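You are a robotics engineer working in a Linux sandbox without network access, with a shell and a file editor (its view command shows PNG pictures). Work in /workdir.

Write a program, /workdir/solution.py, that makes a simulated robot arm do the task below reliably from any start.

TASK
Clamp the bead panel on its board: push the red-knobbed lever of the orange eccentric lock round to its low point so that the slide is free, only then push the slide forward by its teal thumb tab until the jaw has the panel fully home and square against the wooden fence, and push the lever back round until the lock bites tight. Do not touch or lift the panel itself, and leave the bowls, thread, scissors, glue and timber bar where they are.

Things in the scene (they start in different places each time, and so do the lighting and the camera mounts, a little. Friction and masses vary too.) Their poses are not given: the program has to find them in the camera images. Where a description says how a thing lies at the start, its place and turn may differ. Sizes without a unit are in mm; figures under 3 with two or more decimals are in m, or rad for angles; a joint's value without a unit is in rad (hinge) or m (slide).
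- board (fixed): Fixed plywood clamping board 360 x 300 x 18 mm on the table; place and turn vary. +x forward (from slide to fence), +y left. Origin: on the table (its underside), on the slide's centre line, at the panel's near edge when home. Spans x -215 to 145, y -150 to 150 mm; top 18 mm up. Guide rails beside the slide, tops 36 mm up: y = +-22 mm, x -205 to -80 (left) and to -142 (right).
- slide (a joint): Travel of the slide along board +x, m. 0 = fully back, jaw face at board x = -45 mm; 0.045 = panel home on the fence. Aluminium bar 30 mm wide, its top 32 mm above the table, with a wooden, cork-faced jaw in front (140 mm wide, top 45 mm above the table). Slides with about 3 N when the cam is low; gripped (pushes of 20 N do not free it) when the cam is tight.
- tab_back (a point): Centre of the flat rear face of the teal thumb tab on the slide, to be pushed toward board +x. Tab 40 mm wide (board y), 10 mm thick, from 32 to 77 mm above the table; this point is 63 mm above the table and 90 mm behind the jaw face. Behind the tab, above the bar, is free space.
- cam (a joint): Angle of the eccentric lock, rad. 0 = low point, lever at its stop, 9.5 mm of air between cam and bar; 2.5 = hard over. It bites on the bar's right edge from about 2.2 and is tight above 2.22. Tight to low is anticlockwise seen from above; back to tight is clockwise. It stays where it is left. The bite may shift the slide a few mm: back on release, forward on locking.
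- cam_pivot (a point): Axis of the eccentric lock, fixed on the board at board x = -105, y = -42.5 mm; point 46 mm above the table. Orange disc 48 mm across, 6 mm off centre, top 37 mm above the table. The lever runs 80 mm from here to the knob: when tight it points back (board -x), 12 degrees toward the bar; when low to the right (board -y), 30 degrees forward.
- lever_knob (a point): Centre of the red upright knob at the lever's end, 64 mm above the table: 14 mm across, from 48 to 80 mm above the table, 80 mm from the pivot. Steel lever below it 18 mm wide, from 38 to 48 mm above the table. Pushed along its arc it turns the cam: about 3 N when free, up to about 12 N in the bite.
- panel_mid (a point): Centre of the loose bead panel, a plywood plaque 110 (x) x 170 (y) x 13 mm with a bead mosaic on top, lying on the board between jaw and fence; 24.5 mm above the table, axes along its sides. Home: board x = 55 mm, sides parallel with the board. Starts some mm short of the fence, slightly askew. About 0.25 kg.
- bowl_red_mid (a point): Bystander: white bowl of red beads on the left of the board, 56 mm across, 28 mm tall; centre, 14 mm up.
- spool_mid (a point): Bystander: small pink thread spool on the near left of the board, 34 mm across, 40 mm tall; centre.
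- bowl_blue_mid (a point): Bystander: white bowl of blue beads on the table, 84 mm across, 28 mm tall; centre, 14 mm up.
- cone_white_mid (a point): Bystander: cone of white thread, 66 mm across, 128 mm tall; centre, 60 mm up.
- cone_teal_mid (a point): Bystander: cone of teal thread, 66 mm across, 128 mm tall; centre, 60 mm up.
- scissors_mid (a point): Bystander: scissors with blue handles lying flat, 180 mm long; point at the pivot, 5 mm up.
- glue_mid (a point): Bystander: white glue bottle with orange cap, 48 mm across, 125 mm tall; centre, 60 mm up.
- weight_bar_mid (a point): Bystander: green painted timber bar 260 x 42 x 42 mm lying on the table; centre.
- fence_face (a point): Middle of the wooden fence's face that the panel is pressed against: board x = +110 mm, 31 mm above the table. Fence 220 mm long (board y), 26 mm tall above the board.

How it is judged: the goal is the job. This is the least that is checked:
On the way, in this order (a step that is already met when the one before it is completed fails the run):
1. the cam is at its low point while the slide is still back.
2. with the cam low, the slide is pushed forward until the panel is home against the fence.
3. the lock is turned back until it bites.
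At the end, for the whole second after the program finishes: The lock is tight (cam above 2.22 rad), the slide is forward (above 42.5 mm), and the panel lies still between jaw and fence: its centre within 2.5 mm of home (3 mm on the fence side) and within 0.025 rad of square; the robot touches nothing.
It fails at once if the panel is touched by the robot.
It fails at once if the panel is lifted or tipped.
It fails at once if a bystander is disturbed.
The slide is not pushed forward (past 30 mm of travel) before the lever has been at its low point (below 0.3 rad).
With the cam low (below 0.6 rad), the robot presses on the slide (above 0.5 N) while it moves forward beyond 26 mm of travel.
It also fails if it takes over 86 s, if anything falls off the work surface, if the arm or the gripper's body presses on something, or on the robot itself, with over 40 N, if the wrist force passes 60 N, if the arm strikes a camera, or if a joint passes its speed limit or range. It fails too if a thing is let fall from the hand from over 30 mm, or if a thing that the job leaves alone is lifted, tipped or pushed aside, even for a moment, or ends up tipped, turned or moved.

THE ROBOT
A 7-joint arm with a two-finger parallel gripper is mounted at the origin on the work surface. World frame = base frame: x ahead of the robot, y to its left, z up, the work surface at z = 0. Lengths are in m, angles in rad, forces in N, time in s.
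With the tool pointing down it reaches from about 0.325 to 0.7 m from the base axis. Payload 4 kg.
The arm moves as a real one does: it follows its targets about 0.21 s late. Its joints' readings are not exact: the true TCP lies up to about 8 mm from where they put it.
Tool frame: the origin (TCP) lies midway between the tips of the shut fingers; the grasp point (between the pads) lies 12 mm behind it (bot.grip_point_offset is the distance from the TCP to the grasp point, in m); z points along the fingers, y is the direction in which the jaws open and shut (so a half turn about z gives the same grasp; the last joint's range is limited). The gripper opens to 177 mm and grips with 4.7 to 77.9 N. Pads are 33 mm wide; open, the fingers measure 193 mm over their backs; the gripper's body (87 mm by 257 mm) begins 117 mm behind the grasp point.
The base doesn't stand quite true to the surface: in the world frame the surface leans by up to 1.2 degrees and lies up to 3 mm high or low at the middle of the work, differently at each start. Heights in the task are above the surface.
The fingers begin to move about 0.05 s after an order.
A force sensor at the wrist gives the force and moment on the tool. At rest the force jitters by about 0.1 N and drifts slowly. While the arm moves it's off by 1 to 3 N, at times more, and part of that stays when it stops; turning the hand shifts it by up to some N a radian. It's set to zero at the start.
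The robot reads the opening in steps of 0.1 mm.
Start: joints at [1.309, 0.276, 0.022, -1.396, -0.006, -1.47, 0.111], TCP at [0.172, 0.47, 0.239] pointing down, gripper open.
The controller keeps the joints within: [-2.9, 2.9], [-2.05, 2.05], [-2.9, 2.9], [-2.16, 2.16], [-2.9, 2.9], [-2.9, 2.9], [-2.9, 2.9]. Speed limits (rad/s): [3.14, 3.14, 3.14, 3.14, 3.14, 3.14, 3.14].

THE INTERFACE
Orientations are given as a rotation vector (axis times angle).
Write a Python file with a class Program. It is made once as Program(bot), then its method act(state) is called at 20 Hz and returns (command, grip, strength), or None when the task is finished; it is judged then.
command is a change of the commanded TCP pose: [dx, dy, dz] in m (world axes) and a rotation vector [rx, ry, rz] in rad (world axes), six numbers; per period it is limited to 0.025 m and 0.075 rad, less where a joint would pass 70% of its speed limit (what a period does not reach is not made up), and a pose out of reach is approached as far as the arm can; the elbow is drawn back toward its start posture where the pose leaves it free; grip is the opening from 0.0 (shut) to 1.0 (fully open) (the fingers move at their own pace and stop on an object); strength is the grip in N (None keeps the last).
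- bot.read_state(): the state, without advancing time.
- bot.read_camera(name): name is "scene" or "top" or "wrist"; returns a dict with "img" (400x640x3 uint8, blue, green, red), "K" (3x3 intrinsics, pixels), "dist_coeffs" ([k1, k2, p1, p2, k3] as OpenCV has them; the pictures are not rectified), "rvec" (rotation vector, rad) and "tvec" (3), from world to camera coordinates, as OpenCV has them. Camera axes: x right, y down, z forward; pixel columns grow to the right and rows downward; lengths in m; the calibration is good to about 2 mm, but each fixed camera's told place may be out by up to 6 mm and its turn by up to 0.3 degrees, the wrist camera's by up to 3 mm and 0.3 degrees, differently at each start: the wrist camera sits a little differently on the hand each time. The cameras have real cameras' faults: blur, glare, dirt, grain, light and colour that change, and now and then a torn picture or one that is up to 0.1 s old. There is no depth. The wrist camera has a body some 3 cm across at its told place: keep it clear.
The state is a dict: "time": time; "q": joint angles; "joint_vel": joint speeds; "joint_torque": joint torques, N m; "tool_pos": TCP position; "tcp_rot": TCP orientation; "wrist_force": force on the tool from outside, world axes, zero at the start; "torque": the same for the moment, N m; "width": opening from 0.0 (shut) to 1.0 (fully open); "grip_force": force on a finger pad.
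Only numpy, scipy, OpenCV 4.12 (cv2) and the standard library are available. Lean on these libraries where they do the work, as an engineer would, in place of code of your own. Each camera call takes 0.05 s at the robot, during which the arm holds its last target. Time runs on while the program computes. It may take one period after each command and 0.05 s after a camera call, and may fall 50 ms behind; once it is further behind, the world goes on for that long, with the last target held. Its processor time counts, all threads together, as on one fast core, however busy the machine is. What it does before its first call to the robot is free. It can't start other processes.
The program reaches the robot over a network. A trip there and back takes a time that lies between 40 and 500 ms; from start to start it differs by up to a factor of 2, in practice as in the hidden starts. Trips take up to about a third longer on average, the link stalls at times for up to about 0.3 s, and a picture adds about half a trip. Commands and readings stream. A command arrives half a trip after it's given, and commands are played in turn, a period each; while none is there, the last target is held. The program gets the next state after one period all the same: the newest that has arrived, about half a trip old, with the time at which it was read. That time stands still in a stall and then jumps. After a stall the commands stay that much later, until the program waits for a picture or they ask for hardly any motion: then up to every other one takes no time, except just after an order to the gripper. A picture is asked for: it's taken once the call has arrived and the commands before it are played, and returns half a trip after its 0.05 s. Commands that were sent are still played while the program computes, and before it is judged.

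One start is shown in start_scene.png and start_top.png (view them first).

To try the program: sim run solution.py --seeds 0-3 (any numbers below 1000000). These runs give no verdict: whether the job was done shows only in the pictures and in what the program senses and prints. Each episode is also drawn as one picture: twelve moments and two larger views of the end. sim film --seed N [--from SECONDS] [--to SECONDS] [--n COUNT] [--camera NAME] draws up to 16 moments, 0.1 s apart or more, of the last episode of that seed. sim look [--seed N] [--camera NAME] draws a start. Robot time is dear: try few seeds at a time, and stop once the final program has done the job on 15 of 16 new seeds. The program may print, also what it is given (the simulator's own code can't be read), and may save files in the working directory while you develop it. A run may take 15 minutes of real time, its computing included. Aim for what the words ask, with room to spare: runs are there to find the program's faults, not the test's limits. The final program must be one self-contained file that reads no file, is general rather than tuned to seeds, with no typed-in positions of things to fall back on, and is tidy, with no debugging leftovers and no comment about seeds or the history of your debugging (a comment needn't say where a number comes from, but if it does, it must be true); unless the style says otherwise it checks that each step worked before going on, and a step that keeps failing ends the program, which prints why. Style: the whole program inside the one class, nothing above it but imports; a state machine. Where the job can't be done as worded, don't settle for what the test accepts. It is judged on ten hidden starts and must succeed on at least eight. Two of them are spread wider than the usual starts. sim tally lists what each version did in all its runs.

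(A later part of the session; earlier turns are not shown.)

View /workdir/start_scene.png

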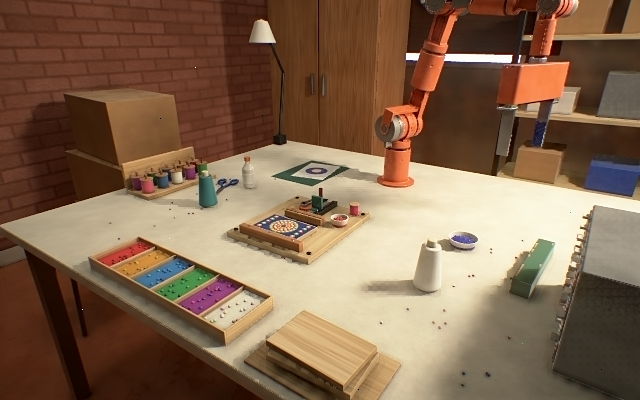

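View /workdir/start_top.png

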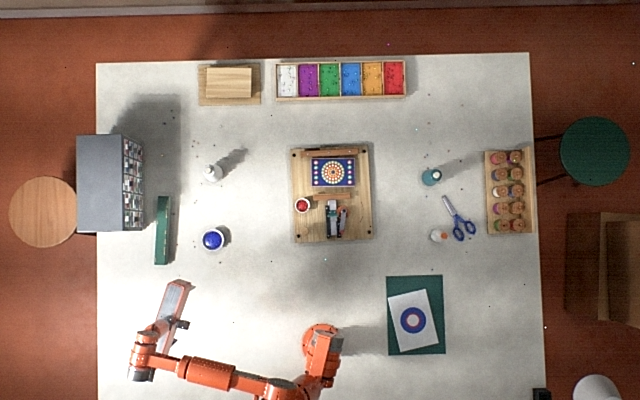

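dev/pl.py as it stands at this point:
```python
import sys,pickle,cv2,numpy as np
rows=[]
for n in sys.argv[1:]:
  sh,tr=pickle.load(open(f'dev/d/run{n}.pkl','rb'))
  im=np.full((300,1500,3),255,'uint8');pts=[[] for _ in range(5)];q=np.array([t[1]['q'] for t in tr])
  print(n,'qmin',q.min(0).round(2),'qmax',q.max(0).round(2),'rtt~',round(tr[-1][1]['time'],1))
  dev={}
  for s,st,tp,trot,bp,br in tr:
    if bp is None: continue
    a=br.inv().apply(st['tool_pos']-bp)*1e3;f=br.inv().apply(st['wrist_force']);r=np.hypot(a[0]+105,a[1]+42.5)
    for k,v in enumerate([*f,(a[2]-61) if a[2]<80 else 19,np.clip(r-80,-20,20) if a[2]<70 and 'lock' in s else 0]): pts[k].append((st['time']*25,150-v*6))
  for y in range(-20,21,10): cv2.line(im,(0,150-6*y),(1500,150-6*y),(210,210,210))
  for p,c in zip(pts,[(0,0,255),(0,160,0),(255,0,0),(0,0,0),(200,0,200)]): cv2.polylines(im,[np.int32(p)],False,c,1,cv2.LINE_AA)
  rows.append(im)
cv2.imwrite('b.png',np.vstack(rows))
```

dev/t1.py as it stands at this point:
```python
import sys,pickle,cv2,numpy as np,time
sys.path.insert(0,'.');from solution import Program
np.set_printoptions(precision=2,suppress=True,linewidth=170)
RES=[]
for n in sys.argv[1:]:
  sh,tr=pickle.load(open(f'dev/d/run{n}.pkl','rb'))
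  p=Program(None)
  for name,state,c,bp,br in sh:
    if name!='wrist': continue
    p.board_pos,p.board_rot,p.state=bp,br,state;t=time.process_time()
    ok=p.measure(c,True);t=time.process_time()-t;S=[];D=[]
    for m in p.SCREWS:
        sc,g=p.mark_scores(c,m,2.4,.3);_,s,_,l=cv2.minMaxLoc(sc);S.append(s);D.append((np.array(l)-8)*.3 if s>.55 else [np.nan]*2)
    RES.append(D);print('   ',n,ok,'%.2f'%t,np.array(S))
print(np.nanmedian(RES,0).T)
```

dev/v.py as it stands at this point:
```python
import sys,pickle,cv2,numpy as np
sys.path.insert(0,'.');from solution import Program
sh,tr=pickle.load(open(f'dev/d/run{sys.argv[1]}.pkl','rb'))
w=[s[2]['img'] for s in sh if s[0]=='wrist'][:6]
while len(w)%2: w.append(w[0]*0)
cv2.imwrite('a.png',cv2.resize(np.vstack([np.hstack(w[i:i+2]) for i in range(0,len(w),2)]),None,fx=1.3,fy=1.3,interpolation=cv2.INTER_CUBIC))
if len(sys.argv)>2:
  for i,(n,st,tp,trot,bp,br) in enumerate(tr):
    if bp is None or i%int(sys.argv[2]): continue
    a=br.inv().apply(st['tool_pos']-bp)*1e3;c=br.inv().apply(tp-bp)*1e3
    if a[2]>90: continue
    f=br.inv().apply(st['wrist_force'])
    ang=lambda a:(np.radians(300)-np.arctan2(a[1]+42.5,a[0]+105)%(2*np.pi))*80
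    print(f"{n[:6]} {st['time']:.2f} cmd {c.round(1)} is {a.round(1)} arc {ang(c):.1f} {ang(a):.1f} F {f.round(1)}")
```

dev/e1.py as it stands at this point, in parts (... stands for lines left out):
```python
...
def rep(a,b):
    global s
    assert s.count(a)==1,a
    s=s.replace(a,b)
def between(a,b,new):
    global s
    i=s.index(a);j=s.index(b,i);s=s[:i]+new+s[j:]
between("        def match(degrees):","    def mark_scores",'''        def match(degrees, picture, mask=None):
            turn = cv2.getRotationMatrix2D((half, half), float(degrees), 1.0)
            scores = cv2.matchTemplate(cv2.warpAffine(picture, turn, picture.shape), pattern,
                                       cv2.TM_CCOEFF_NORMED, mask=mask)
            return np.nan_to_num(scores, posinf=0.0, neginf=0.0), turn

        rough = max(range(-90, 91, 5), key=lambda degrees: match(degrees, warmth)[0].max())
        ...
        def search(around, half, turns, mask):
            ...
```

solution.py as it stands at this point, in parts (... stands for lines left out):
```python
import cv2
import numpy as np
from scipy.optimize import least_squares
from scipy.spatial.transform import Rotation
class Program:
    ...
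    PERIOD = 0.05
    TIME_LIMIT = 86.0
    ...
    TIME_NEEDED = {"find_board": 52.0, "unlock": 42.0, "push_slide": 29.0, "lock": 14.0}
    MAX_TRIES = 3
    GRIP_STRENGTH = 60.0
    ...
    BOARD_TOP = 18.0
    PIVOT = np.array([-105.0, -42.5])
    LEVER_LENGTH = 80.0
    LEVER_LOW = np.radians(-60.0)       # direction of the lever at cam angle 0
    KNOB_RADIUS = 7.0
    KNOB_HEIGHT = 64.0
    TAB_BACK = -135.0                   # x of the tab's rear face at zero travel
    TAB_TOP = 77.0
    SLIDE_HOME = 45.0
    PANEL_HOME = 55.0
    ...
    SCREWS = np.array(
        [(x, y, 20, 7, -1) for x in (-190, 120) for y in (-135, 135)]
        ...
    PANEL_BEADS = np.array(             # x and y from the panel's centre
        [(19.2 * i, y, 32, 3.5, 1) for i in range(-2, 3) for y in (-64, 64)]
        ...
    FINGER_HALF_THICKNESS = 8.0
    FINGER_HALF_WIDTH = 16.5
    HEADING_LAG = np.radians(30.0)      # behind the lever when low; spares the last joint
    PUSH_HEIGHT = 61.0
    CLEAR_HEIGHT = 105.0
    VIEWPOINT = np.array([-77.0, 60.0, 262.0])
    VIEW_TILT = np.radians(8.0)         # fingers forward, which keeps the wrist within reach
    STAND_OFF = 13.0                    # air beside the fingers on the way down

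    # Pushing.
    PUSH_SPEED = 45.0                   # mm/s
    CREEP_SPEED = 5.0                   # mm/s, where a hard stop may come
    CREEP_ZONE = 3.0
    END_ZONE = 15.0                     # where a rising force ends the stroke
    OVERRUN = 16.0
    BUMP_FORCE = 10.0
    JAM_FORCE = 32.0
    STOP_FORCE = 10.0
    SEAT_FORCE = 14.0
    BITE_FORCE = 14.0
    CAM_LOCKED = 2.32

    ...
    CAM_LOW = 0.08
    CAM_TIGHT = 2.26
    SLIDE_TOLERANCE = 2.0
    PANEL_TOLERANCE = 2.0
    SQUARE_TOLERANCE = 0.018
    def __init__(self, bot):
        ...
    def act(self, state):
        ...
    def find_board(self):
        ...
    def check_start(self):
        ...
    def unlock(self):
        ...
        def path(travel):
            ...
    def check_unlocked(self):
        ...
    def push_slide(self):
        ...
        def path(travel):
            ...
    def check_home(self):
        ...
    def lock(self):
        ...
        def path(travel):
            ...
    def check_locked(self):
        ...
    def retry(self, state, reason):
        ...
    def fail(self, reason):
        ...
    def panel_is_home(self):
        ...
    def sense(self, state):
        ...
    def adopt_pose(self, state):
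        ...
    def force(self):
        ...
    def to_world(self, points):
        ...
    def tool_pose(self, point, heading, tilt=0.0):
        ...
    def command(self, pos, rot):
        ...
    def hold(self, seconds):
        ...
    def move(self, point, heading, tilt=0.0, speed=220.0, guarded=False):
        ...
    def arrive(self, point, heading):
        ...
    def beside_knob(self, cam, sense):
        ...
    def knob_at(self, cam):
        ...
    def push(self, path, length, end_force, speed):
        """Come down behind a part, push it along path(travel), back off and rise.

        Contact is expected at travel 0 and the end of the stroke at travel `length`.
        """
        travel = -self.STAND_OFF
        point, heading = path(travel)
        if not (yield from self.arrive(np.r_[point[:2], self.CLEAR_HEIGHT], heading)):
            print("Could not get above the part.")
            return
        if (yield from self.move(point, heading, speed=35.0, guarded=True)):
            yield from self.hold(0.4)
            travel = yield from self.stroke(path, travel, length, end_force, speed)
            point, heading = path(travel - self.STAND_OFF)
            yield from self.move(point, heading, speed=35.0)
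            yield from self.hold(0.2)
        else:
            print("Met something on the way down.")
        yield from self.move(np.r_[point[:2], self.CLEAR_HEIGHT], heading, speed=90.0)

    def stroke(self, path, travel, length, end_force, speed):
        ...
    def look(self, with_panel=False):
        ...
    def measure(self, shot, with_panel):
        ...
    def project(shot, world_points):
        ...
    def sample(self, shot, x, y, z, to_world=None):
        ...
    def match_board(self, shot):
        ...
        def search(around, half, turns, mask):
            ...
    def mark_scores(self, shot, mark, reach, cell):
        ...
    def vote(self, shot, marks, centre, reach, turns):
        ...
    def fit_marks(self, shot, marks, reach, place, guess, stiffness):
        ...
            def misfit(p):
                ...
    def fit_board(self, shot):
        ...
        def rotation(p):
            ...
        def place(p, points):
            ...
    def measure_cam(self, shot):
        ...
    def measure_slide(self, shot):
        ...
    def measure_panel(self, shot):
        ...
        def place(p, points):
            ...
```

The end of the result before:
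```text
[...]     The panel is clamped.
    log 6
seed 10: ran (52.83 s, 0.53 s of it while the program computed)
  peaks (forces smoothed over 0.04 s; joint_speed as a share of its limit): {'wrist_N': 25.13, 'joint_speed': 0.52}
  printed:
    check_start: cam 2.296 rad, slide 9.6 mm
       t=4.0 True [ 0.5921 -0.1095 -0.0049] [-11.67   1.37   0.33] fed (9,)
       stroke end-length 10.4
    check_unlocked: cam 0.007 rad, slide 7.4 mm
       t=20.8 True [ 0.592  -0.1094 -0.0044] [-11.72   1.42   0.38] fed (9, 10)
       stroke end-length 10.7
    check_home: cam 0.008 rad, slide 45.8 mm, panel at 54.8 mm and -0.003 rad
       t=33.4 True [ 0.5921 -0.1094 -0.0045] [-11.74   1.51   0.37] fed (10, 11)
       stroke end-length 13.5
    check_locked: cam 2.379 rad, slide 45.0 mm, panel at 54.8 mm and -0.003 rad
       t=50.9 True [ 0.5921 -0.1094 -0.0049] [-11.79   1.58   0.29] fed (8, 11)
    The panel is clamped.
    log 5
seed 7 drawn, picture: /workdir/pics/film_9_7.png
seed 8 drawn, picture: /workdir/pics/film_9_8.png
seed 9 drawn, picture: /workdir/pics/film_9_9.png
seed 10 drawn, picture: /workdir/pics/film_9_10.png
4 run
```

```bash
cd /workdir; python3 dev/pl.py 7 8 6 5; python3 dev/t1.py 5 6 7 8 2>/dev/null | grep -v ^check; python3 dev/v.py 6 4 | grep -E "^unlock" | tail -42;  python3 dev/v.py 8
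```

View /workdir/b.png

View /workdir/a.png

```text
7 qmin [ 0.17  0.21 -0.28 -1.97 -0.11 -1.47 -1.25] qmax [ 1.31  0.44  0.14 -1.23  0.07 -0.95  1.03] rtt~ 47.4
8 qmin [-0.02  0.2  -0.27 -1.85 -0.12 -1.47 -1.72] qmax [ 1.31  0.59  0.22 -1.26  0.08 -0.97  0.44] rtt~ 51.8
6 qmin [-0.47  0.06 -0.41 -1.77 -0.15 -1.47 -2.14] qmax [ 1.31  0.67  0.26 -1.22  0.15 -1.    0.11] rtt~ 50.1
5 qmin [-0.39  0.07 -0.42 -1.93 -0.08 -1.47 -1.73] qmax [ 1.31  0.53  0.17 -1.34  0.09 -0.95  0.42] rtt~ 50.9
    5 True 0.27 [0.92 0.27 0.87 0.95 0.57 0.86 0.87 0.74 0.44 0.92 0.94 0.94]
    5 True 0.25 [0.92 0.26 0.88 0.96 0.55 0.87 0.83 0.87 0.86 0.92 0.96 0.95]
    5 True 0.31 [0.92 0.26 0.87 0.95 0.83 0.82 0.55 0.89 0.78 0.97 0.92 0.97]
    5 True 0.31 [0.93 0.27 0.87 0.96 0.74 0.91 0.59 0.34 0.33 0.87 0.94 0.94]
    6 True 0.34 [0.97 0.28 0.87 0.91 0.86 0.97 0.97 0.86 0.8  0.92 0.89 0.95]
    6 True 0.33 [0.97 0.28 0.87 0.91 0.9  0.98 0.97 0.95 0.94 0.93 0.93 0.96]
    6 True 0.33 [0.97 0.35 0.87 0.87 0.89 0.98 0.51 0.95 0.98 0.92 0.93 0.95]
    6 True 0.26 [0.96 0.29 0.87 0.88 0.88 0.98 0.47 0.87 0.6  0.92 0.91 0.96]
    7 True 0.29 [0.94 0.23 0.89 0.94 0.86 0.89 0.9  0.48 0.63 0.89 0.92 0.9 ]
    7 True 0.35 [0.93 0.29 0.89 0.94 0.83 0.85 0.85 0.85 0.87 0.89 0.9  0.93]
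    7 True 0.39 [0.93 0.3  0.89 0.94 0.9  0.87 0.55 0.79 0.86 0.94 0.91 0.91]
    7 True 0.40 [0.93 0.28 0.89 0.94 0.83 0.86 0.49 0.57 0.59 0.92 0.94 0.94]
    8 True 0.40 [0.87 0.4  0.86 0.87 0.89 0.95 0.9  0.75 0.73 0.95 0.89 0.87]
    8 True 0.38 [0.87 0.29 0.83 0.85 0.93 0.97 0.9  0.96 0.93 0.97 0.89 0.9 ]
    8 True 0.35 [0.87 0.35 0.83 0.88 0.92 0.96 0.53 0.95 0.94 0.96 0.92 0.86]
    8 True 0.40 [0.87 0.33 0.85 0.86 0.86 0.95 0.52 0.5  0.39 0.94 0.9  0.89]
[[ 0.3    nan  0.    0.3   0.    0.    0.    0.    0.    0.    0.    0.  ]
 [ 0.     nan  0.   -1.2  -0.6   0.6   0.3  -0.3   0.    0.    0.15  0.3 ]]
unlock 11.41 cmd [-163.2  -96.3   61. ] is [-176.   -81.1   61.8] arc 107.9 127.7 F [ 0.4  4.  -1.1]
unlock 11.61 cmd [-156.7 -102.3   61. ] is [-171.3  -88.4   61.8] arc 98.9 119.1 F [-1.3  3.4 -0.7]
unlock 11.81 cmd [-149.6 -107.6   61. ] is [-165.9  -95.2   61.7] arc 89.9 110.5 F [-0.8  4.8 -0.5]
unlock 12.01 cmd [-141.9 -112.    61. ] is [-159.7 -101.3   61.7] arc 81.0 101.9 F [-1.3  3.7  0.4]
unlock 12.21 cmd [-133.8 -115.5   61. ] is [-153.  -106.8   61.7] arc 72.0 93.2 F [-2.3  3.6 -0.4]
unlock 12.41 cmd [-125.4 -118.    61. ] is [-145.8 -111.5   61.7] arc 63.0 84.6 F [-2.8  4.2  0.3]
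unlock 12.61 cmd [-116.8 -119.6   61. ] is [-138.2 -115.3   61.8] arc 54.1 76.1 F [-2.7  4.3 -0.2]
unlock 12.81 cmd [-108.1 -120.3   61. ] is [-130.2 -118.4   61.8] arc 45.1 67.5 F [-3.7  3.3  0.1]
unlock 13.01 cmd [-100.3 -120.    61. ] is [-121.9 -120.5   61.8] arc 37.1 59.0 F [-3.4  2.9  0.6]
unlock 13.21 cmd [ -94.7 -119.3   61. ] is [-113.9 -121.8   61.9] arc 31.2 50.9 F [-4.5  2.4  1.1]
unlock 13.41 cmd [ -90.6 -118.5   61. ] is [-107.1 -122.3   61.8] arc 26.9 44.0 F [-4.4  4.2  1.6]
unlock 13.61 cmd [ -87.6 -117.8   61. ] is [-101.8 -122.2   61.9] arc 23.7 38.7 F [-3.9  4.1  1.6]
unlock 13.81 cmd [ -85.5 -117.2   61. ] is [ -98.  -121.9   61.9] arc 21.4 34.8 F [-4.2  3.8  1.8]
unlock 14.01 cmd [ -83.9 -116.8   61. ] is [ -94.7 -121.5   61.9] arc 19.8 31.5 F [-4.6  3.4  1.5]
unlock 14.21 cmd [ -82.8 -116.4   61. ] is [ -92.8 -121.3   61.9] arc 18.5 29.6 F [-4.5  3.8  1.4]
unlock 14.41 cmd [ -81.9 -116.1   61. ] is [ -91.4 -121.    61.9] arc 17.5 28.2 F [-4.3  3.3  1.5]
unlock 14.61 cmd [ -80.9 -115.8   61. ] is [ -90.3 -120.8   62. ] arc 16.5 27.1 F [-4.4  3.4  1.5]
unlock 14.81 cmd [ -80.  -115.5   61. ] is [ -89.4 -120.6   62. ] arc 15.5 26.1 F [-4.9  3.4  1.7]
unlock 15.01 cmd [ -79.1 -115.1   61. ] is [ -88.5 -120.4   62. ] arc 14.5 25.2 F [-4.5  3.6  1.6]
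unlock 15.21 cmd [ -78.2 -114.8   61. ] is [ -87.7 -120.2   62. ] arc 13.5 24.3 F [-4.7  3.2  1.6]
unlock 15.40 cmd [ -77.4 -114.4   61. ] is [ -86.8 -120.    62. ] arc 12.5 23.5 F [-4.8  3.1  1.1]
unlock 15.61 cmd [ -76.5 -114.    61. ] is [ -85.9 -119.8   62. ] arc 11.5 22.5 F [-4.7  2.9  1.3]
unlock 15.81 cmd [ -75.6 -113.7   61. ] is [ -85.1 -119.6   62. ] arc 10.5 21.6 F [-4.7  2.8  1.3]
unlock 16.01 cmd [ -74.7 -113.3   61. ] is [ -84.  -119.3   62. ] arc 9.5 20.6 F [-5.   2.7  1.4]
unlock 16.21 cmd [ -73.8 -112.9   61. ] is [ -82.8 -118.9   62. ] arc 8.5 19.2 F [-5.   2.7  1.4]
unlock 16.40 cmd [ -73.  -112.4   61. ] is [ -81.8 -118.6   62. ] arc 7.5 18.3 F [-4.8  2.6  1.7]
unlock 16.61 cmd [ -72.1 -112.    61. ] is [ -80.8 -118.3   62. ] arc 6.5 17.2 F [-5.   2.6  1.4]
unlock 16.81 cmd [ -71.3 -111.6   61. ] is [ -80. -118.   62.] arc 5.5 16.3 F [-4.9  2.4  1.6]
unlock 17.01 cmd [ -70.4 -111.1   61. ] is [ -79.3 -117.8   62. ] arc 4.5 15.6 F [-4.9  2.2  1.5]
unlock 17.21 cmd [ -69.6 -110.7   61. ] is [ -78.6 -117.5   62. ] arc 3.6 14.8 F [-5.1  2.5  1.5]
unlock 17.41 cmd [ -68.7 -110.2   61. ] is [ -78.3 -117.5   62. ] arc 2.6 14.6 F [-5.2  2.6  1.9]
unlock 17.61 cmd [ -67.9 -109.7   61. ] is [ -78.3 -117.6   62. ] arc 1.6 14.5 F [-5.7  3.   2.2]
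unlock 17.81 cmd [ -67.1 -109.2   61. ] is [ -78.2 -117.7   62. ] arc 0.6 14.5 F [-6.4  3.5  2.6]
unlock 18.01 cmd [ -66.3 -108.7   61. ] is [ -78.2 -117.7   62. ] arc -0.4 14.5 F [-7.3  2.9  2.8]
unlock 18.21 cmd [ -66.1 -108.6   61. ] is [ -78.1 -117.8   62. ] arc -0.7 14.4 F [-8.3  2.6  3.1]
unlock 18.41 cmd [ -66.1 -108.6   61. ] is [ -78.  -117.8   61.9] arc -0.7 14.4 F [-8.9  2.3  3.1]
unlock 18.61 cmd [ -68.9 -110.1   61. ] is [ -78.  -117.8   61.9] arc 2.7 14.4 F [-9.   2.4  3.1]
unlock 18.81 cmd [ -75.7 -113.6   61. ] is [ -78.1 -117.8   62. ] arc 10.7 14.4 F [-7.7  2.2  2.9]
unlock 19.01 cmd [ -77.1 -114.3   61. ] is [ -78.3 -117.5   61.9] arc 12.3 14.6 F [-5.7  3.   2. ]
unlock 19.21 cmd [ -77.1 -114.3   65.6] is [ -78.6 -117.7   60.7] arc 12.3 14.9 F [-3.2  1.6  2.6]
unlock 19.41 cmd [ -77.1 -114.3   89.5] is [ -78.7 -117.4   60.8] arc 12.3 14.9 F [-2.3 -0.2  0.4]
unlock 19.61 cmd [ -77.1 -114.3  105. ] is [ -78.8 -113.8   67.3] arc 12.3 13.8 F [-2.1  1.2 -3. ]
```

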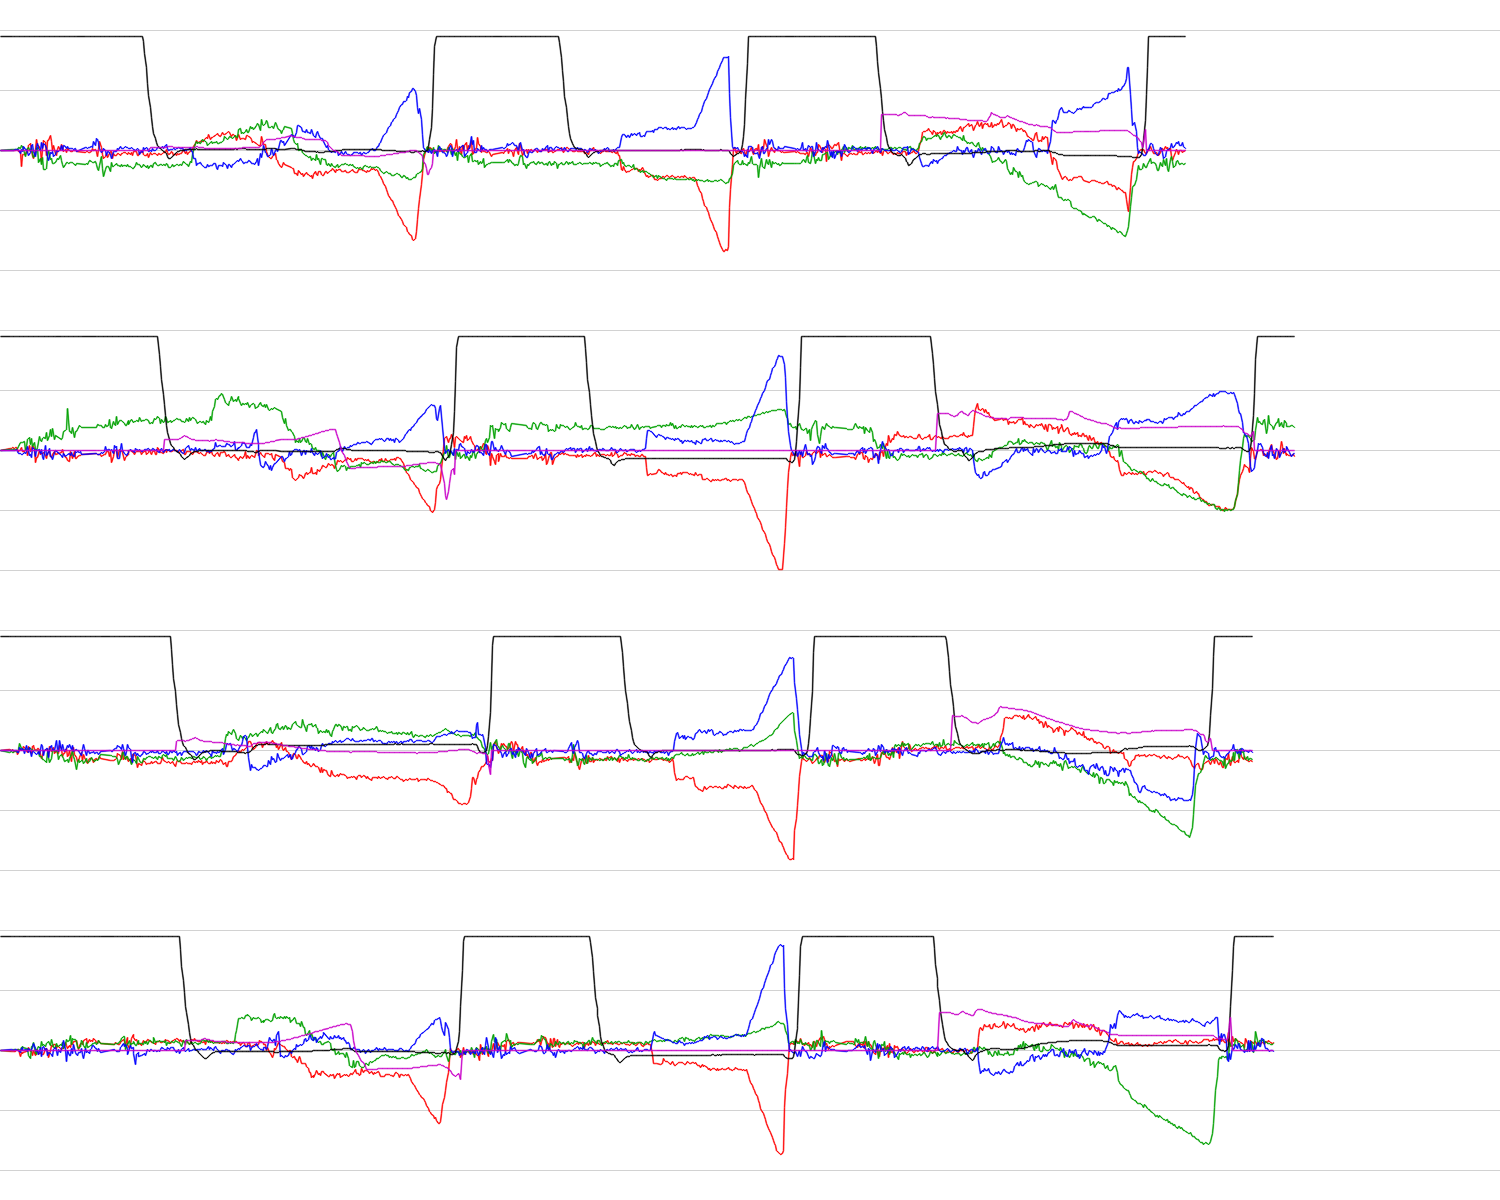

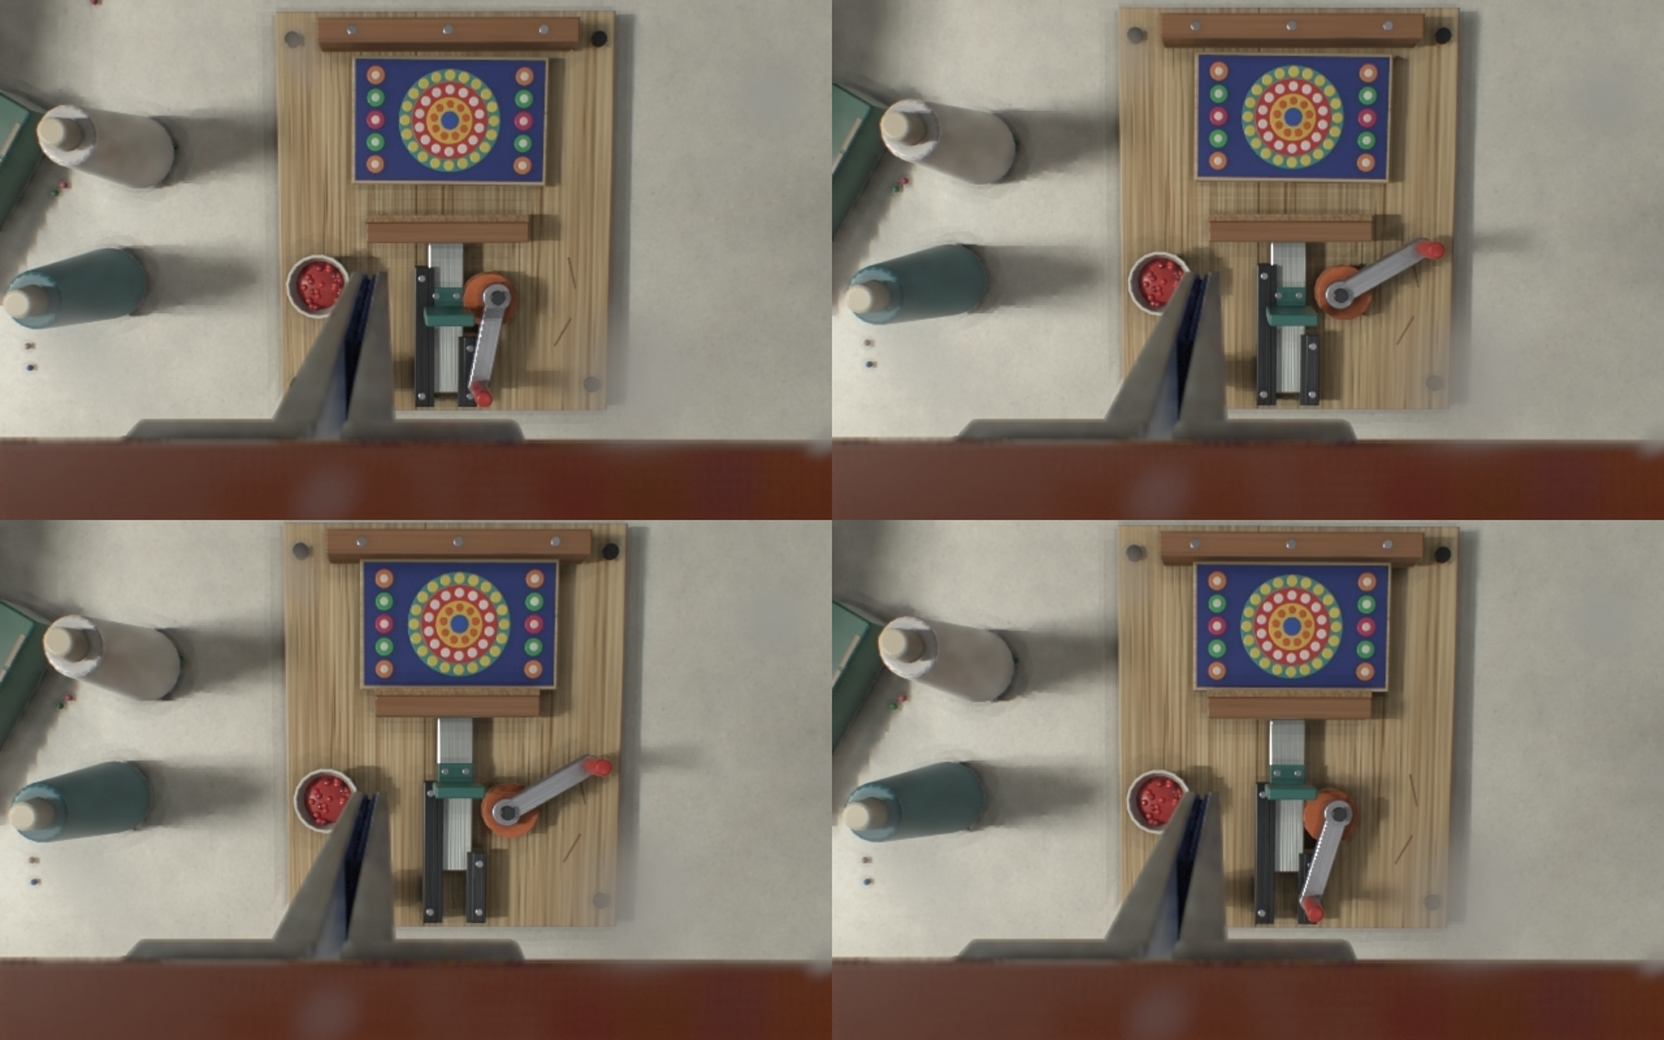

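```bash
cd /workdir; cat > dev/e5.py <<'E'
exec(open('dev/e1.py').read().split('between("        def match')[0])
rep("    OVERRUN = 16.0\n","    OVERRUN = 21.0                      # the arm gives under load\n")
rep("path(travel - self.STAND_OFF)","path(min(travel, length) - self.STAND_OFF)")
rep('''            yield from self.move(point, heading, speed=35.0)
            yield from self.hold(0.2)''','''            yield from self.move(point, heading, speed=40.0)
            yield from self.hold(0.3)''')
open('solution.py','w').write(s)
E
python3 dev/e5.py; cat solution.py; awk 'length>100' solution.py
```

```bash
cd /workdir; sim run solution.py --seeds 100-103
```

```text
import cv2
import numpy as np
from scipy.optimize import least_squares
from scipy.spatial.transform import Rotation


class Program:
    """Frees the eccentric lock, pushes the slide home and locks it again.

    A state machine: each state is a generator that yields one arm command per
    period and returns the name of the next state. All pushing is done with the
    shut fingers, and every push is followed by a look with the wrist camera.

    Geometry is in the board's frame, in mm; angles are in rad, forces in N.
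    """

    PERIOD = 0.05
    TIME_LIMIT = 86.0
    # Seconds that the rest of the job takes when a state is tried again.
    TIME_NEEDED = {"find_board": 52.0, "unlock": 42.0, "push_slide": 29.0, "lock": 14.0}
    MAX_TRIES = 3
    GRIP_STRENGTH = 60.0

    # The fixture.
    BOARD_TOP = 18.0
    PIVOT = np.array([-105.0, -42.5])
    LEVER_LENGTH = 80.0
    LEVER_LOW = np.radians(-60.0)       # direction of the lever at cam angle 0
    KNOB_RADIUS = 7.0
    KNOB_HEIGHT = 64.0
    TAB_BACK = -135.0                   # x of the tab's rear face at zero travel
    TAB_TOP = 77.0
    SLIDE_HOME = 45.0
    PANEL_HOME = 55.0
    # Round marks as (x, y, z, radius, -1 if dark or +1 if bright).
    SCREWS = np.array(
        [(x, y, 20, 7, -1) for x in (-190, 120) for y in (-135, 135)]
        + [(-105, -42.5, 50, 6.5, -1)]
        + [(x, y, 37, 3, 1) for x, y in ((-195, 21), (-90, 21), (-195, -21), (-152, -21))]
        + [(119.5, y, 44, 4, 1) for y in (-80, 0, 80)])
    PANEL_BEADS = np.array(             # x and y from the panel's centre
        [(19.2 * i, y, 32, 3.5, 1) for i in range(-2, 3) for y in (-64, 64)]
        + [(0, 0, 32, 8, -1)])

    # The hand. Its heading is the direction of the tool's x axis on the board.
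    FINGER_HALF_THICKNESS = 8.0
    FINGER_HALF_WIDTH = 16.5
    HEADING_LAG = np.radians(30.0)      # behind the lever when low; spares the last joint
    PUSH_HEIGHT = 61.0
    CLEAR_HEIGHT = 105.0
    VIEWPOINT = np.array([-77.0, 60.0, 262.0])
    VIEW_TILT = np.radians(8.0)         # fingers forward, which keeps the wrist within reach
    STAND_OFF = 13.0                    # air beside the fingers on the way down

    # Pushing.
    PUSH_SPEED = 45.0                   # mm/s
    CREEP_SPEED = 5.0                   # mm/s, where a hard stop may come
    CREEP_ZONE = 3.0
    END_ZONE = 15.0                     # where a rising force ends the stroke
    OVERRUN = 21.0                      # the arm gives under load
    BUMP_FORCE = 10.0
    JAM_FORCE = 32.0
    STOP_FORCE = 10.0
    SEAT_FORCE = 14.0
    BITE_FORCE = 14.0
    CAM_LOCKED = 2.32

    # What the checks accept.
    CAM_LOW = 0.08
    CAM_TIGHT = 2.26
    SLIDE_TOLERANCE = 2.0
    PANEL_TOLERANCE = 2.0
    SQUARE_TOLERANCE = 0.018

    def __init__(self, bot):
        self.bot = bot
        self.states = {
            "find_board": self.find_board,
            "check_start": self.check_start,
            "unlock": self.unlock,
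            "check_unlocked": self.check_unlocked,
            "push_slide": self.push_slide,
            "check_home": self.check_home,
            "lock": self.lock,
            "check_locked": self.check_locked,
        }
        self.tries = dict.fromkeys(self.TIME_NEEDED, 0)
        self.state = "find_board"
        self.activity = self.states[self.state]()

        self.sensed = None              # newest robot state
        self.stale_periods = 0
        self.forces = []                # newest wrist force readings
        self.target_pos = None          # commanded TCP pose, world frame
        self.target_rot = None
        self.board_pos = None           # board pose, world frame, m
        self.board_rot = None
        self.cam = None                 # what the last look measured
        self.slide = None
        self.panel = None               # x, y, turn

    def act(self, state):
        self.sense(state)
        while self.state not in ("done", "failed"):
            try:
                return next(self.activity), 0.0, self.GRIP_STRENGTH
            except StopIteration as finished:
                self.state = finished.value
                if self.state in self.states:
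                    self.activity = self.states[self.state]()
        return None

    # ------------------------------------------------------------------ states

    def find_board(self):
        """Rough pose of the board from a fixed camera."""
        yield from self.hold(self.PERIOD)
        camera = ("top", "scene")[self.tries["find_board"] % 2]
        if not self.match_board(self.bot.read_camera(camera)):
            return self.retry("find_board", f"no board in the {camera} picture")
        return "check_start"

    def check_start(self):
        if not (yield from self.look()):
            return self.retry("find_board", "the wrist camera cannot make out the fixture")
        return "unlock"

    def unlock(self):
        """Push the knob anticlockwise until the lever meets its stop."""
        start = self.cam

        def path(travel):
            return self.beside_knob(start - travel / self.LEVER_LENGTH, -1)

        yield from self.push(path, start * self.LEVER_LENGTH, self.STOP_FORCE, self.PUSH_SPEED)
        return "check_unlocked"

    def check_unlocked(self):
        if not (yield from self.look()):
            return self.fail("cannot see the fixture after unlocking")
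        if self.cam > self.CAM_LOW:
            return self.retry("unlock", f"the cam is not low ({self.cam:.2f} rad)")
        return "push_slide"

    def push_slide(self):
        """Push the tab forward until the fence resists through the panel."""
        start = self.TAB_BACK + self.slide - self.FINGER_HALF_WIDTH

        def path(travel):
            return np.array([start + travel, 0.0, self.PUSH_HEIGHT]), 0.0

        force = self.SEAT_FORCE + 4.0 * self.tries["push_slide"]
        yield from self.push(path, self.SLIDE_HOME - self.slide, force, self.PUSH_SPEED / 3)
        return "check_home"

    def check_home(self):
        if not (yield from self.look(with_panel=True)):
            return self.fail("cannot see the fixture after pushing the slide")
        if not self.panel_is_home():
            return self.retry("push_slide", "the panel is not home and square")
        return "lock"

    def lock(self):
        """Push the knob clockwise well into the bite."""
        start = self.cam

        def path(travel):
            return self.beside_knob(start + travel / self.LEVER_LENGTH, 1)

        force = self.BITE_FORCE + 4.0 * self.tries["lock"]
        yield from self.push(path, (self.CAM_LOCKED - start) * self.LEVER_LENGTH, force,
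                             self.PUSH_SPEED)
        return "check_locked"

    def check_locked(self):
        if not (yield from self.look(with_panel=True)):
            return self.fail("cannot see the fixture after locking")
        if not self.panel_is_home():
            return self.fail("the panel left its place while locking")
        if self.cam < self.CAM_TIGHT:
            return self.retry("lock", f"the lock is not tight ({self.cam:.2f} rad)")
        print("The panel is clamped.")
        return "done"

    def retry(self, state, reason):
        self.tries[state] += 1
        if self.tries[state] >= self.MAX_TRIES:
            return self.fail(f"{reason}, after {self.MAX_TRIES} tries")
        if self.sensed["time"] + self.TIME_NEEDED[state] > self.TIME_LIMIT:
            return self.fail(f"{reason}, and there is no time to try again")
        print(f"Trying again: {reason}.")
        return state

    def fail(self, reason):
        print(f"Giving up in {self.state}: {reason}.")
        return "failed"

    def panel_is_home(self):
        return (self.slide > self.SLIDE_HOME - self.SLIDE_TOLERANCE
                and abs(self.panel[0] - self.PANEL_HOME) < self.PANEL_TOLERANCE
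                and abs(self.panel[2]) < self.SQUARE_TOLERANCE)

    # ------------------------------------------------------------------ motion

    def sense(self, state):
        fresh = self.sensed is None or state["time"] > self.sensed["time"]
        self.stale_periods = 0 if fresh else self.stale_periods + 1
        self.sensed = state
        if fresh:
            self.forces = self.forces[-2:] + [np.array(state["wrist_force"])]
        if self.target_pos is None:
            self.adopt_pose(state)

    def adopt_pose(self, state):
        """Take the pose of the resting arm as the commanded one."""
        self.target_pos = np.array(state["tool_pos"])
        self.target_rot = Rotation.from_rotvec(state["tcp_rot"])

    def force(self):
        return np.median(self.forces, axis=0)

    def to_world(self, points):
        return self.board_rot.apply(points) / 1000.0 + self.board_pos

    def tool_pose(self, point, heading, tilt=0.0):
        """World pose of the tool pointing down at a point over the board."""
        yaw = self.board_rot.as_euler("ZYX")[0] + heading
        return self.to_world(point), Rotation.from_euler("ZYX", [yaw, -tilt, np.pi])

    def command(self, pos, rot):
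        step = np.r_[pos - self.target_pos, (rot * self.target_rot.inv()).as_rotvec()]
        self.target_pos, self.target_rot = pos, rot
        return step

    def hold(self, seconds):
        for _ in range(round(seconds / self.PERIOD)):
            yield np.zeros(6)

    def move(self, point, heading, tilt=0.0, speed=220.0, guarded=False):
        """Straight, eased move. If guarded, returns False on meeting something."""
        pos, rot = self.tool_pose(point, heading, tilt)
        from_pos, from_rot, tare = self.target_pos, self.target_rot, self.force()
        turn = (rot * from_rot.inv()).as_rotvec()
        seconds = max(1000.0 * np.linalg.norm(pos - from_pos) / speed,
                      np.linalg.norm(turn) / 0.9, 0.4)
        for t in np.linspace(0.0, 1.0, int(seconds / self.PERIOD) + 2)[1:]:
            if guarded and np.linalg.norm(self.force() - tare) > self.BUMP_FORCE:
                return False
            share = t * t * (3.0 - 2.0 * t)
            yield self.command(from_pos + share * (pos - from_pos),
                               Rotation.from_rotvec(share * turn) * from_rot)
        return True

    def arrive(self, point, heading):
        """Move and wait until the arm reads as being there; False if it never does."""
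        for _ in range(2):
            yield from self.move(point, heading)
            for _ in range(round(1.6 / self.PERIOD)):
                if np.linalg.norm(self.sensed["tool_pos"] - self.target_pos) < 0.003:
                    return True
                yield np.zeros(6)
            self.adopt_pose(self.sensed)
        return False

    def beside_knob(self, cam, sense):
        """Hand pose with a finger's back on the knob, to raise (+1) or lower (-1) the cam.

        The hand turns a little less than the lever, so the knob rolls along the finger.
        """
        square_on = self.LEVER_LOW - cam + np.pi
        lag = self.HEADING_LAG * (1.0 - cam / self.CAM_LOCKED)
        heading = square_on - lag
        along = np.array([np.cos(heading), np.sin(heading)])
        normal = np.array([-along[1], along[0]])
        offset = (along * self.KNOB_RADIUS * lag
                  - normal * (self.KNOB_RADIUS + self.FINGER_HALF_THICKNESS))
        return np.r_[self.knob_at(cam) + sense * offset, self.PUSH_HEIGHT], heading

    def knob_at(self, cam):
        direction = self.LEVER_LOW - cam
        return self.PIVOT + self.LEVER_LENGTH * np.stack(
            [np.cos(direction), np.sin(direction)], axis=-1)

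    def push(self, path, length, end_force, speed):
        """Come down behind a part, push it along path(travel), back off and rise.

        Contact is expected at travel 0 and the end of the stroke at travel `length`.
        """
        travel = -self.STAND_OFF
        point, heading = path(travel)
        if not (yield from self.arrive(np.r_[point[:2], self.CLEAR_HEIGHT], heading)):
            print("Could not get above the part.")
            return
        if (yield from self.move(point, heading, speed=35.0, guarded=True)):
            yield from self.hold(0.4)
            travel = yield from self.stroke(path, travel, length, end_force, speed)
            point, heading = path(min(travel, length) - self.STAND_OFF)
            yield from self.move(point, heading, speed=40.0)
            yield from self.hold(0.3)
        else:
            print("Met something on the way down.")
        yield from self.move(np.r_[point[:2], self.CLEAR_HEIGHT], heading, speed=90.0)

    def stroke(self, path, travel, length, end_force, speed):
        """Advance until the force builds up or the path ends; returns the travel reached.

        Force readings come late, so the last part is crept and a stalled link halts the hand.
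        """
        tare = self.force()
        while travel < length + self.OVERRUN:
            remaining = length - travel
            load = self.force() - tare
            ahead = self.board_rot.apply(path(travel + 1.0)[0] - path(travel)[0])
            resistance = -load @ ahead / np.linalg.norm(ahead)
            if (remaining < self.END_ZONE and resistance > end_force
                    or np.linalg.norm(load) > self.JAM_FORCE):
                return travel
            if self.stale_periods < 3:
                setting_off = 12.0 + 1.5 * max(travel - 8.0, 0.0)
                arriving = self.CREEP_SPEED + 1.5 * max(remaining - self.CREEP_ZONE, 0.0)
                travel += min(speed, setting_off, arriving) * self.PERIOD
            yield self.command(*self.tool_pose(*path(travel)))
        yield from self.hold(0.4)
        return travel

    # ------------------------------------------------------------------ vision

    def look(self, with_panel=False):
        """Measure board, cam, slide and, if asked, the panel; False if no view allows it."""
        for shift in ((0, 0, 0), (0, 0, 0), (-10, 35, 15), (0, 70, 30)):
            yield from self.move(self.VIEWPOINT + shift, 0.0, self.VIEW_TILT)
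            yield from self.hold(0.7)
            shot = self.bot.read_camera("wrist")
            self.adopt_pose(self.bot.read_state())
            if self.measure(shot, with_panel):
                return True
        return False

    def measure(self, shot, with_panel):
        if not self.fit_board(shot):
            return False
        self.cam, self.slide = self.measure_cam(shot), self.measure_slide(shot)
        self.panel = self.measure_panel(shot) if with_panel else None
        if self.cam is None or self.slide is None or (with_panel and self.panel is None):
            return False
        report = f"{self.state}: cam {self.cam:.3f} rad, slide {self.slide:.1f} mm"
        if with_panel:
            report += f", panel at {self.panel[0]:.1f} mm and {self.panel[2]:.3f} rad"
        print(report)
        return True

    @staticmethod
    def project(shot, world_points):
        """Pixels of world points; the camera's own distortion is applied."""
        in_camera = Rotation.from_rotvec(np.ravel(shot["rvec"])).apply(world_points)
        in_camera += np.ravel(shot["tvec"])
        x, y = (in_camera[:, :2] / in_camera[:, 2:]).T
        k1, k2, p1, p2, k3 = np.ravel(shot["dist_coeffs"])
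        r2 = x * x + y * y
        radial = 1.0 + r2 * (k1 + r2 * (k2 + r2 * k3))
        bent = np.c_[x * radial + 2 * p1 * x * y + p2 * (r2 + 2 * x * x),
                     y * radial + 2 * p2 * x * y + p1 * (r2 + 2 * y * y)]
        return bent * np.diag(shot["K"])[:2] + shot["K"][:2, 2]

    def sample(self, shot, x, y, z, to_world=None):
        """The picture's colours at a grid of board points, and their pixels."""
        x, y, z = np.broadcast_arrays(x, y, z)
        points = (to_world or self.to_world)(np.c_[x.ravel(), y.ravel(), z.ravel()])
        pixels = self.project(shot, points).reshape(*x.shape, 2).astype(np.float32)
        return cv2.remap(shot["img"].astype(np.float32), pixels, None, cv2.INTER_LINEAR), pixels

    def match_board(self, shot):
        """Search the table for the board's pattern of warm wood and blue panel."""
        cell = 4.0
        x, y = np.meshgrid(np.arange(-244, 176, cell), np.arange(-180, 181, cell))
        pattern = np.zeros(x.shape, np.float32)
        pattern[(x > -215) & (x < 145) & (abs(y) < 150)] = 1.0
        pattern[(x > -205) & (x < -65) & (abs(y) < 28)] = 0.0
        pattern[(abs(x - 48) < 52) & (abs(y) < 82)] = -1.2
        pattern[np.hypot(x - 48, y) < 45] = 0.7
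        pattern = cv2.GaussianBlur(pattern, (0, 0), 1.0)
        outline = ((abs(x + 35) > 160) | (abs(y) > 125)).astype(np.float32)

        def search(around, half, turns, mask):
            axis = cell * np.arange(-half, half + 1)
            colours, _ = self.sample(shot, around[0] + axis, around[1] + axis[:, None],
                                     self.BOARD_TOP, lambda points: points / 1000.0)
            warmth = (colours[..., 2] - colours[..., 0]) / (colours.sum(axis=2) + 20.0)
            results = []
            for degrees in turns:
                turn = cv2.getRotationMatrix2D((half, half), degrees, 1.0)
                turned = cv2.warpAffine(warmth, turn, warmth.shape, borderMode=cv2.BORDER_REPLICATE)
                scores = cv2.matchTemplate(turned, pattern, cv2.TM_CCOEFF_NORMED, mask=mask)
                _, score, _, corner = cv2.minMaxLoc(np.nan_to_num(scores, posinf=0.0))
                results.append((score, degrees, corner))
            score, degrees, corner = max(results)
            origin = np.r_[cell * (np.array(corner) - half) - (x[0, 0], y[0, 0]), 0.0]
            return score, degrees, around + Rotation.from_euler("z", degrees, True).apply(origin)

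        middle_of_reach = np.array([550.0, 0.0, 0.0])
        score, degrees, origin = search(middle_of_reach, 150, np.arange(-90.0, 91.0, 5.0), None)
        if score < 0.45:
            return False
        # The panel lies askew, so only the board's outline tells its turn.
        _, degrees, origin = search(origin, 72, degrees + np.arange(-15.0, 16.0), outline)
        self.board_pos, self.board_rot = origin / 1000.0, Rotation.from_euler("z", degrees, True)
        return True

    def mark_scores(self, shot, mark, reach, cell):
        """Likeness to a round mark within `reach` of its place, and each score's pixel."""
        x, y, z, radius, polarity = mark
        rim, span = round((radius + 2.5) / cell), round(reach / cell)
        axis = cell * np.arange(-rim, rim + 1)
        disc = polarity * np.tanh(radius - np.hypot(axis, axis[:, None]))
        axis = cell * np.arange(-rim - span, rim + span + 1)
        colours, pixels = self.sample(shot, x + axis, y + axis[:, None], z)
        channel = np.ascontiguousarray(colours[..., 0 if polarity > 0 else 1])
        scores = cv2.matchTemplate(channel, disc.astype(np.float32), cv2.TM_CCOEFF_NORMED)
        return scores, pixels[rim:-rim, rim:-rim]

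    def vote(self, shot, marks, centre, reach, turns):
        """Rough x, y and turn on the board of a pattern of marks expected near `centre`."""
        lever_arm = np.hypot(marks[:, 0], marks[:, 1]).max()
        margin = int(lever_arm * np.abs(turns).max()) + 2
        maps = []
        for mark in marks:
            scores, _ = self.mark_scores(shot, mark + np.r_[centre, 0, 0, 0], reach + margin, 1.0)
            maps.append(cv2.dilate(np.maximum(scores, 0.0) ** 2, np.ones((9, 9))))
        results, size = [], 2 * reach + 1
        for turn in turns:
            moved = Rotation.from_euler("z", turn).apply(marks[:, :3]) - marks[:, :3]
            corners = np.rint(moved[:, :2]).astype(int) + margin
            votes = sum(m[j:j + size, i:i + size] for m, (i, j) in zip(maps, corners))
            _, score, _, (column, row) = cv2.minMaxLoc(cv2.GaussianBlur(votes, (0, 0), 2.0))
            results.append((score, centre[0] + column - reach, centre[1] + row - reach, turn))
        return max(results)[1:]

    def fit_marks(self, shot, marks, reach, place, guess, stiffness):
        """Fit the parameters of place(parameters, points) -> world points to the marks seen.

        `stiffness` pulls each parameter toward zero. Returns the parameters and
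        the marks that agree with them.
        """
        parameters, agreeing = np.array(guess, float), marks[:0]
        for window in (reach, 2.5):
            expected = self.board_rot.inv().apply(
                place(parameters, marks[:, :3]) - self.board_pos) * 1000.0
            seen, pixels = [], []
            for mark, point in zip(marks, expected):
                scores, grid = self.mark_scores(shot, np.r_[point, mark[3:]], window, 0.3)
                _, score, _, (column, row) = cv2.minMaxLoc(scores)
                if score > 0.6:
                    seen.append(mark)
                    pixels.append(grid[row, column])
            if len(seen) < 4:
                return parameters, marks[:0]
            seen = np.array(seen)

            def misfit(p):
                return self.project(shot, place(p, seen[:, :3])) - pixels

            for scale in (3.0, 0.5):
                parameters = least_squares(
                    lambda p: np.r_[misfit(p).ravel(), p * stiffness], parameters,
                    loss="cauchy", f_scale=scale, x_scale="jac", max_nfev=20).x
            agreeing = seen[np.linalg.norm(misfit(parameters), axis=1) < 1.2]
        return parameters, agreeing

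    def fit_board(self, shot):
        """Refine the board's pose on its screw heads."""
        def rotation(p):
            return Rotation.from_euler("ZYX", p[3:])

        def place(p, points):
            return (rotation(p).apply(points) + p[:3]) / 1000.0

        x, y, turn = self.vote(shot, self.SCREWS, (0.0, 0.0), 40, np.linspace(-0.09, 0.09, 13))
        guess = np.r_[1000.0 * self.to_world((x, y, 0.0)),
                      self.board_rot.as_euler("ZYX") + (turn, 0.0, 0.0)]
        pose, agreeing = self.fit_marks(shot, self.SCREWS, 9.0, place, guess, (0, 0, 0, 0, 15, 15))
        if len(agreeing) < 6 or np.any(np.ptp(agreeing[:, :2], axis=0) < (250.0, 150.0)):
            return False
        self.board_pos, self.board_rot = pose[:3] / 1000.0, rotation(pose)
        return True

    def measure_cam(self, shot):
        """Cam angle from the red blob on the knob's arc."""
        cams = np.arange(-0.4, 2.9, 0.005)
        radii = np.arange(0.75, 1.25, 0.005)[:, None, None]
        points = self.PIVOT + radii * (self.knob_at(cams) - self.PIVOT)
        colours, _ = self.sample(shot, points[..., 0], points[..., 1], self.KNOB_HEIGHT)
        blue, green, red = np.moveaxis(colours, 2, 0)
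        redness = (red - 2 * green + blue) / (red + green + blue + 15.0)
        redness = cv2.GaussianBlur(redness - np.median(redness), (0, 0), 2.0)
        peak = np.percentile(redness, 99.5)
        if peak < 0.12:
            return None
        _, _, stats, centres = cv2.connectedComponentsWithStats(
            (redness > 0.4 * peak).astype(np.uint8))
        blob = 1 + np.argmax(stats[1:, cv2.CC_STAT_AREA])
        area = stats[blob, cv2.CC_STAT_AREA] * (0.005 * self.LEVER_LENGTH) ** 2
        if not 100.0 < area < 700.0:
            return None
        return np.interp(centres[blob, 0], np.arange(len(cams)), cams)

    def measure_slide(self, shot):
        """Slide travel from the rear edge of the teal tab's top."""
        travels = np.arange(-15.0, 65.0, 0.2)
        colours, _ = self.sample(shot, self.TAB_BACK + travels,
                                 np.arange(-12.0, 12.5)[:, None], self.TAB_TOP)
        _, green, red = np.median(colours, axis=0).T
        teal = (green - red) / (green + red + 10.0)
        teal -= np.median(teal[:40])
        if teal.max() < 0.1:
            return None
        edge = np.argmax(teal > 0.5 * teal.max())
        around = slice(max(edge - 15, 0), edge + 10)
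        return travels[around][np.argmin(np.gradient(red)[around])]

    def measure_panel(self, shot):
        """Panel's x, y and turn from the beads of its mosaic."""
        def place(p, points):
            return self.to_world(Rotation.from_euler("z", p[2]).apply(points) + (p[0], p[1], 0.0))

        guess = self.vote(shot, self.PANEL_BEADS, (self.PANEL_HOME - 8.0, 0.0), 60,
                          np.linspace(-0.24, 0.24, 13))
        pose, agreeing = self.fit_marks(shot, self.PANEL_BEADS, 6.0, place, guess, 0.0)
        return pose if len(agreeing) >= 6 else None
```

```text
seed 100: ran (38.95 s, 0.83 s of it while the program computed)
  peaks (forces smoothed over 0.04 s; joint_speed as a share of its limit): {'wrist_N': 22.97, 'joint_speed': 0.52}
  printed:
    check_start: cam 2.273 rad, slide 18.6 mm
    check_unlocked: cam 0.006 rad, slide 17.6 mm
    Giving up in check_home: cannot see the fixture after pushing the slide.
seed 101: ran (53.14 s, 0.53 s of it while the program computed)
  peaks (forces smoothed over 0.04 s; joint_speed as a share of its limit): {'wrist_N': 22.71, 'joint_speed': 0.5}
  printed:
    check_start: cam 2.275 rad, slide 11.8 mm
    check_unlocked: cam 0.008 rad, slide 11.0 mm
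    check_home: cam 0.008 rad, slide 45.8 mm, panel at 55.0 mm and -0.002 rad
    check_locked: cam 2.380 rad, slide 44.8 mm, panel at 54.9 mm and -0.001 rad
    The panel is clamped.
seed 102: ran (50.54 s, 0.53 s of it while the program computed)
  peaks (forces smoothed over 0.04 s; joint_speed as a share of its limit): {'wrist_N': 23.53, 'joint_speed': 0.53}
  printed:
    check_start: cam 2.277 rad, slide 17.6 mm
    check_unlocked: cam 0.010 rad, slide 16.4 mm
    check_home: cam 0.009 rad, slide 45.4 mm, panel at 55.3 mm and -0.001 rad
    check_locked: cam 2.362 rad, slide 45.4 mm, panel at 55.2 mm and -0.003 rad
    The panel is clamped.
seed 103: ran (53.05 s, 0.53 s of it while the program computed)
  peaks (forces smoothed over 0.04 s; joint_speed as a share of its limit): {'wrist_N': 23.68, 'joint_speed': 0.5}
  printed:
    check_start: cam 2.256 rad, slide 11.2 mm
    check_unlocked: cam 0.005 rad, slide 10.0 mm
    check_home: cam 0.011 rad, slide 44.6 mm, panel at 54.9 mm and -0.002 rad
    check_locked: cam 2.298 rad, slide 44.6 mm, panel at 54.8 mm and -0.002 rad
    The panel is clamped.
seed 100 drawn, picture: /workdir/pics/film_13_100.png
seed 101 drawn, picture: /workdir/pics/film_13_101.png
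seed 102 drawn, picture: /workdir/pics/film_13_102.png
seed 103 drawn, picture: /workdir/pics/film_13_103.png
4 run
```

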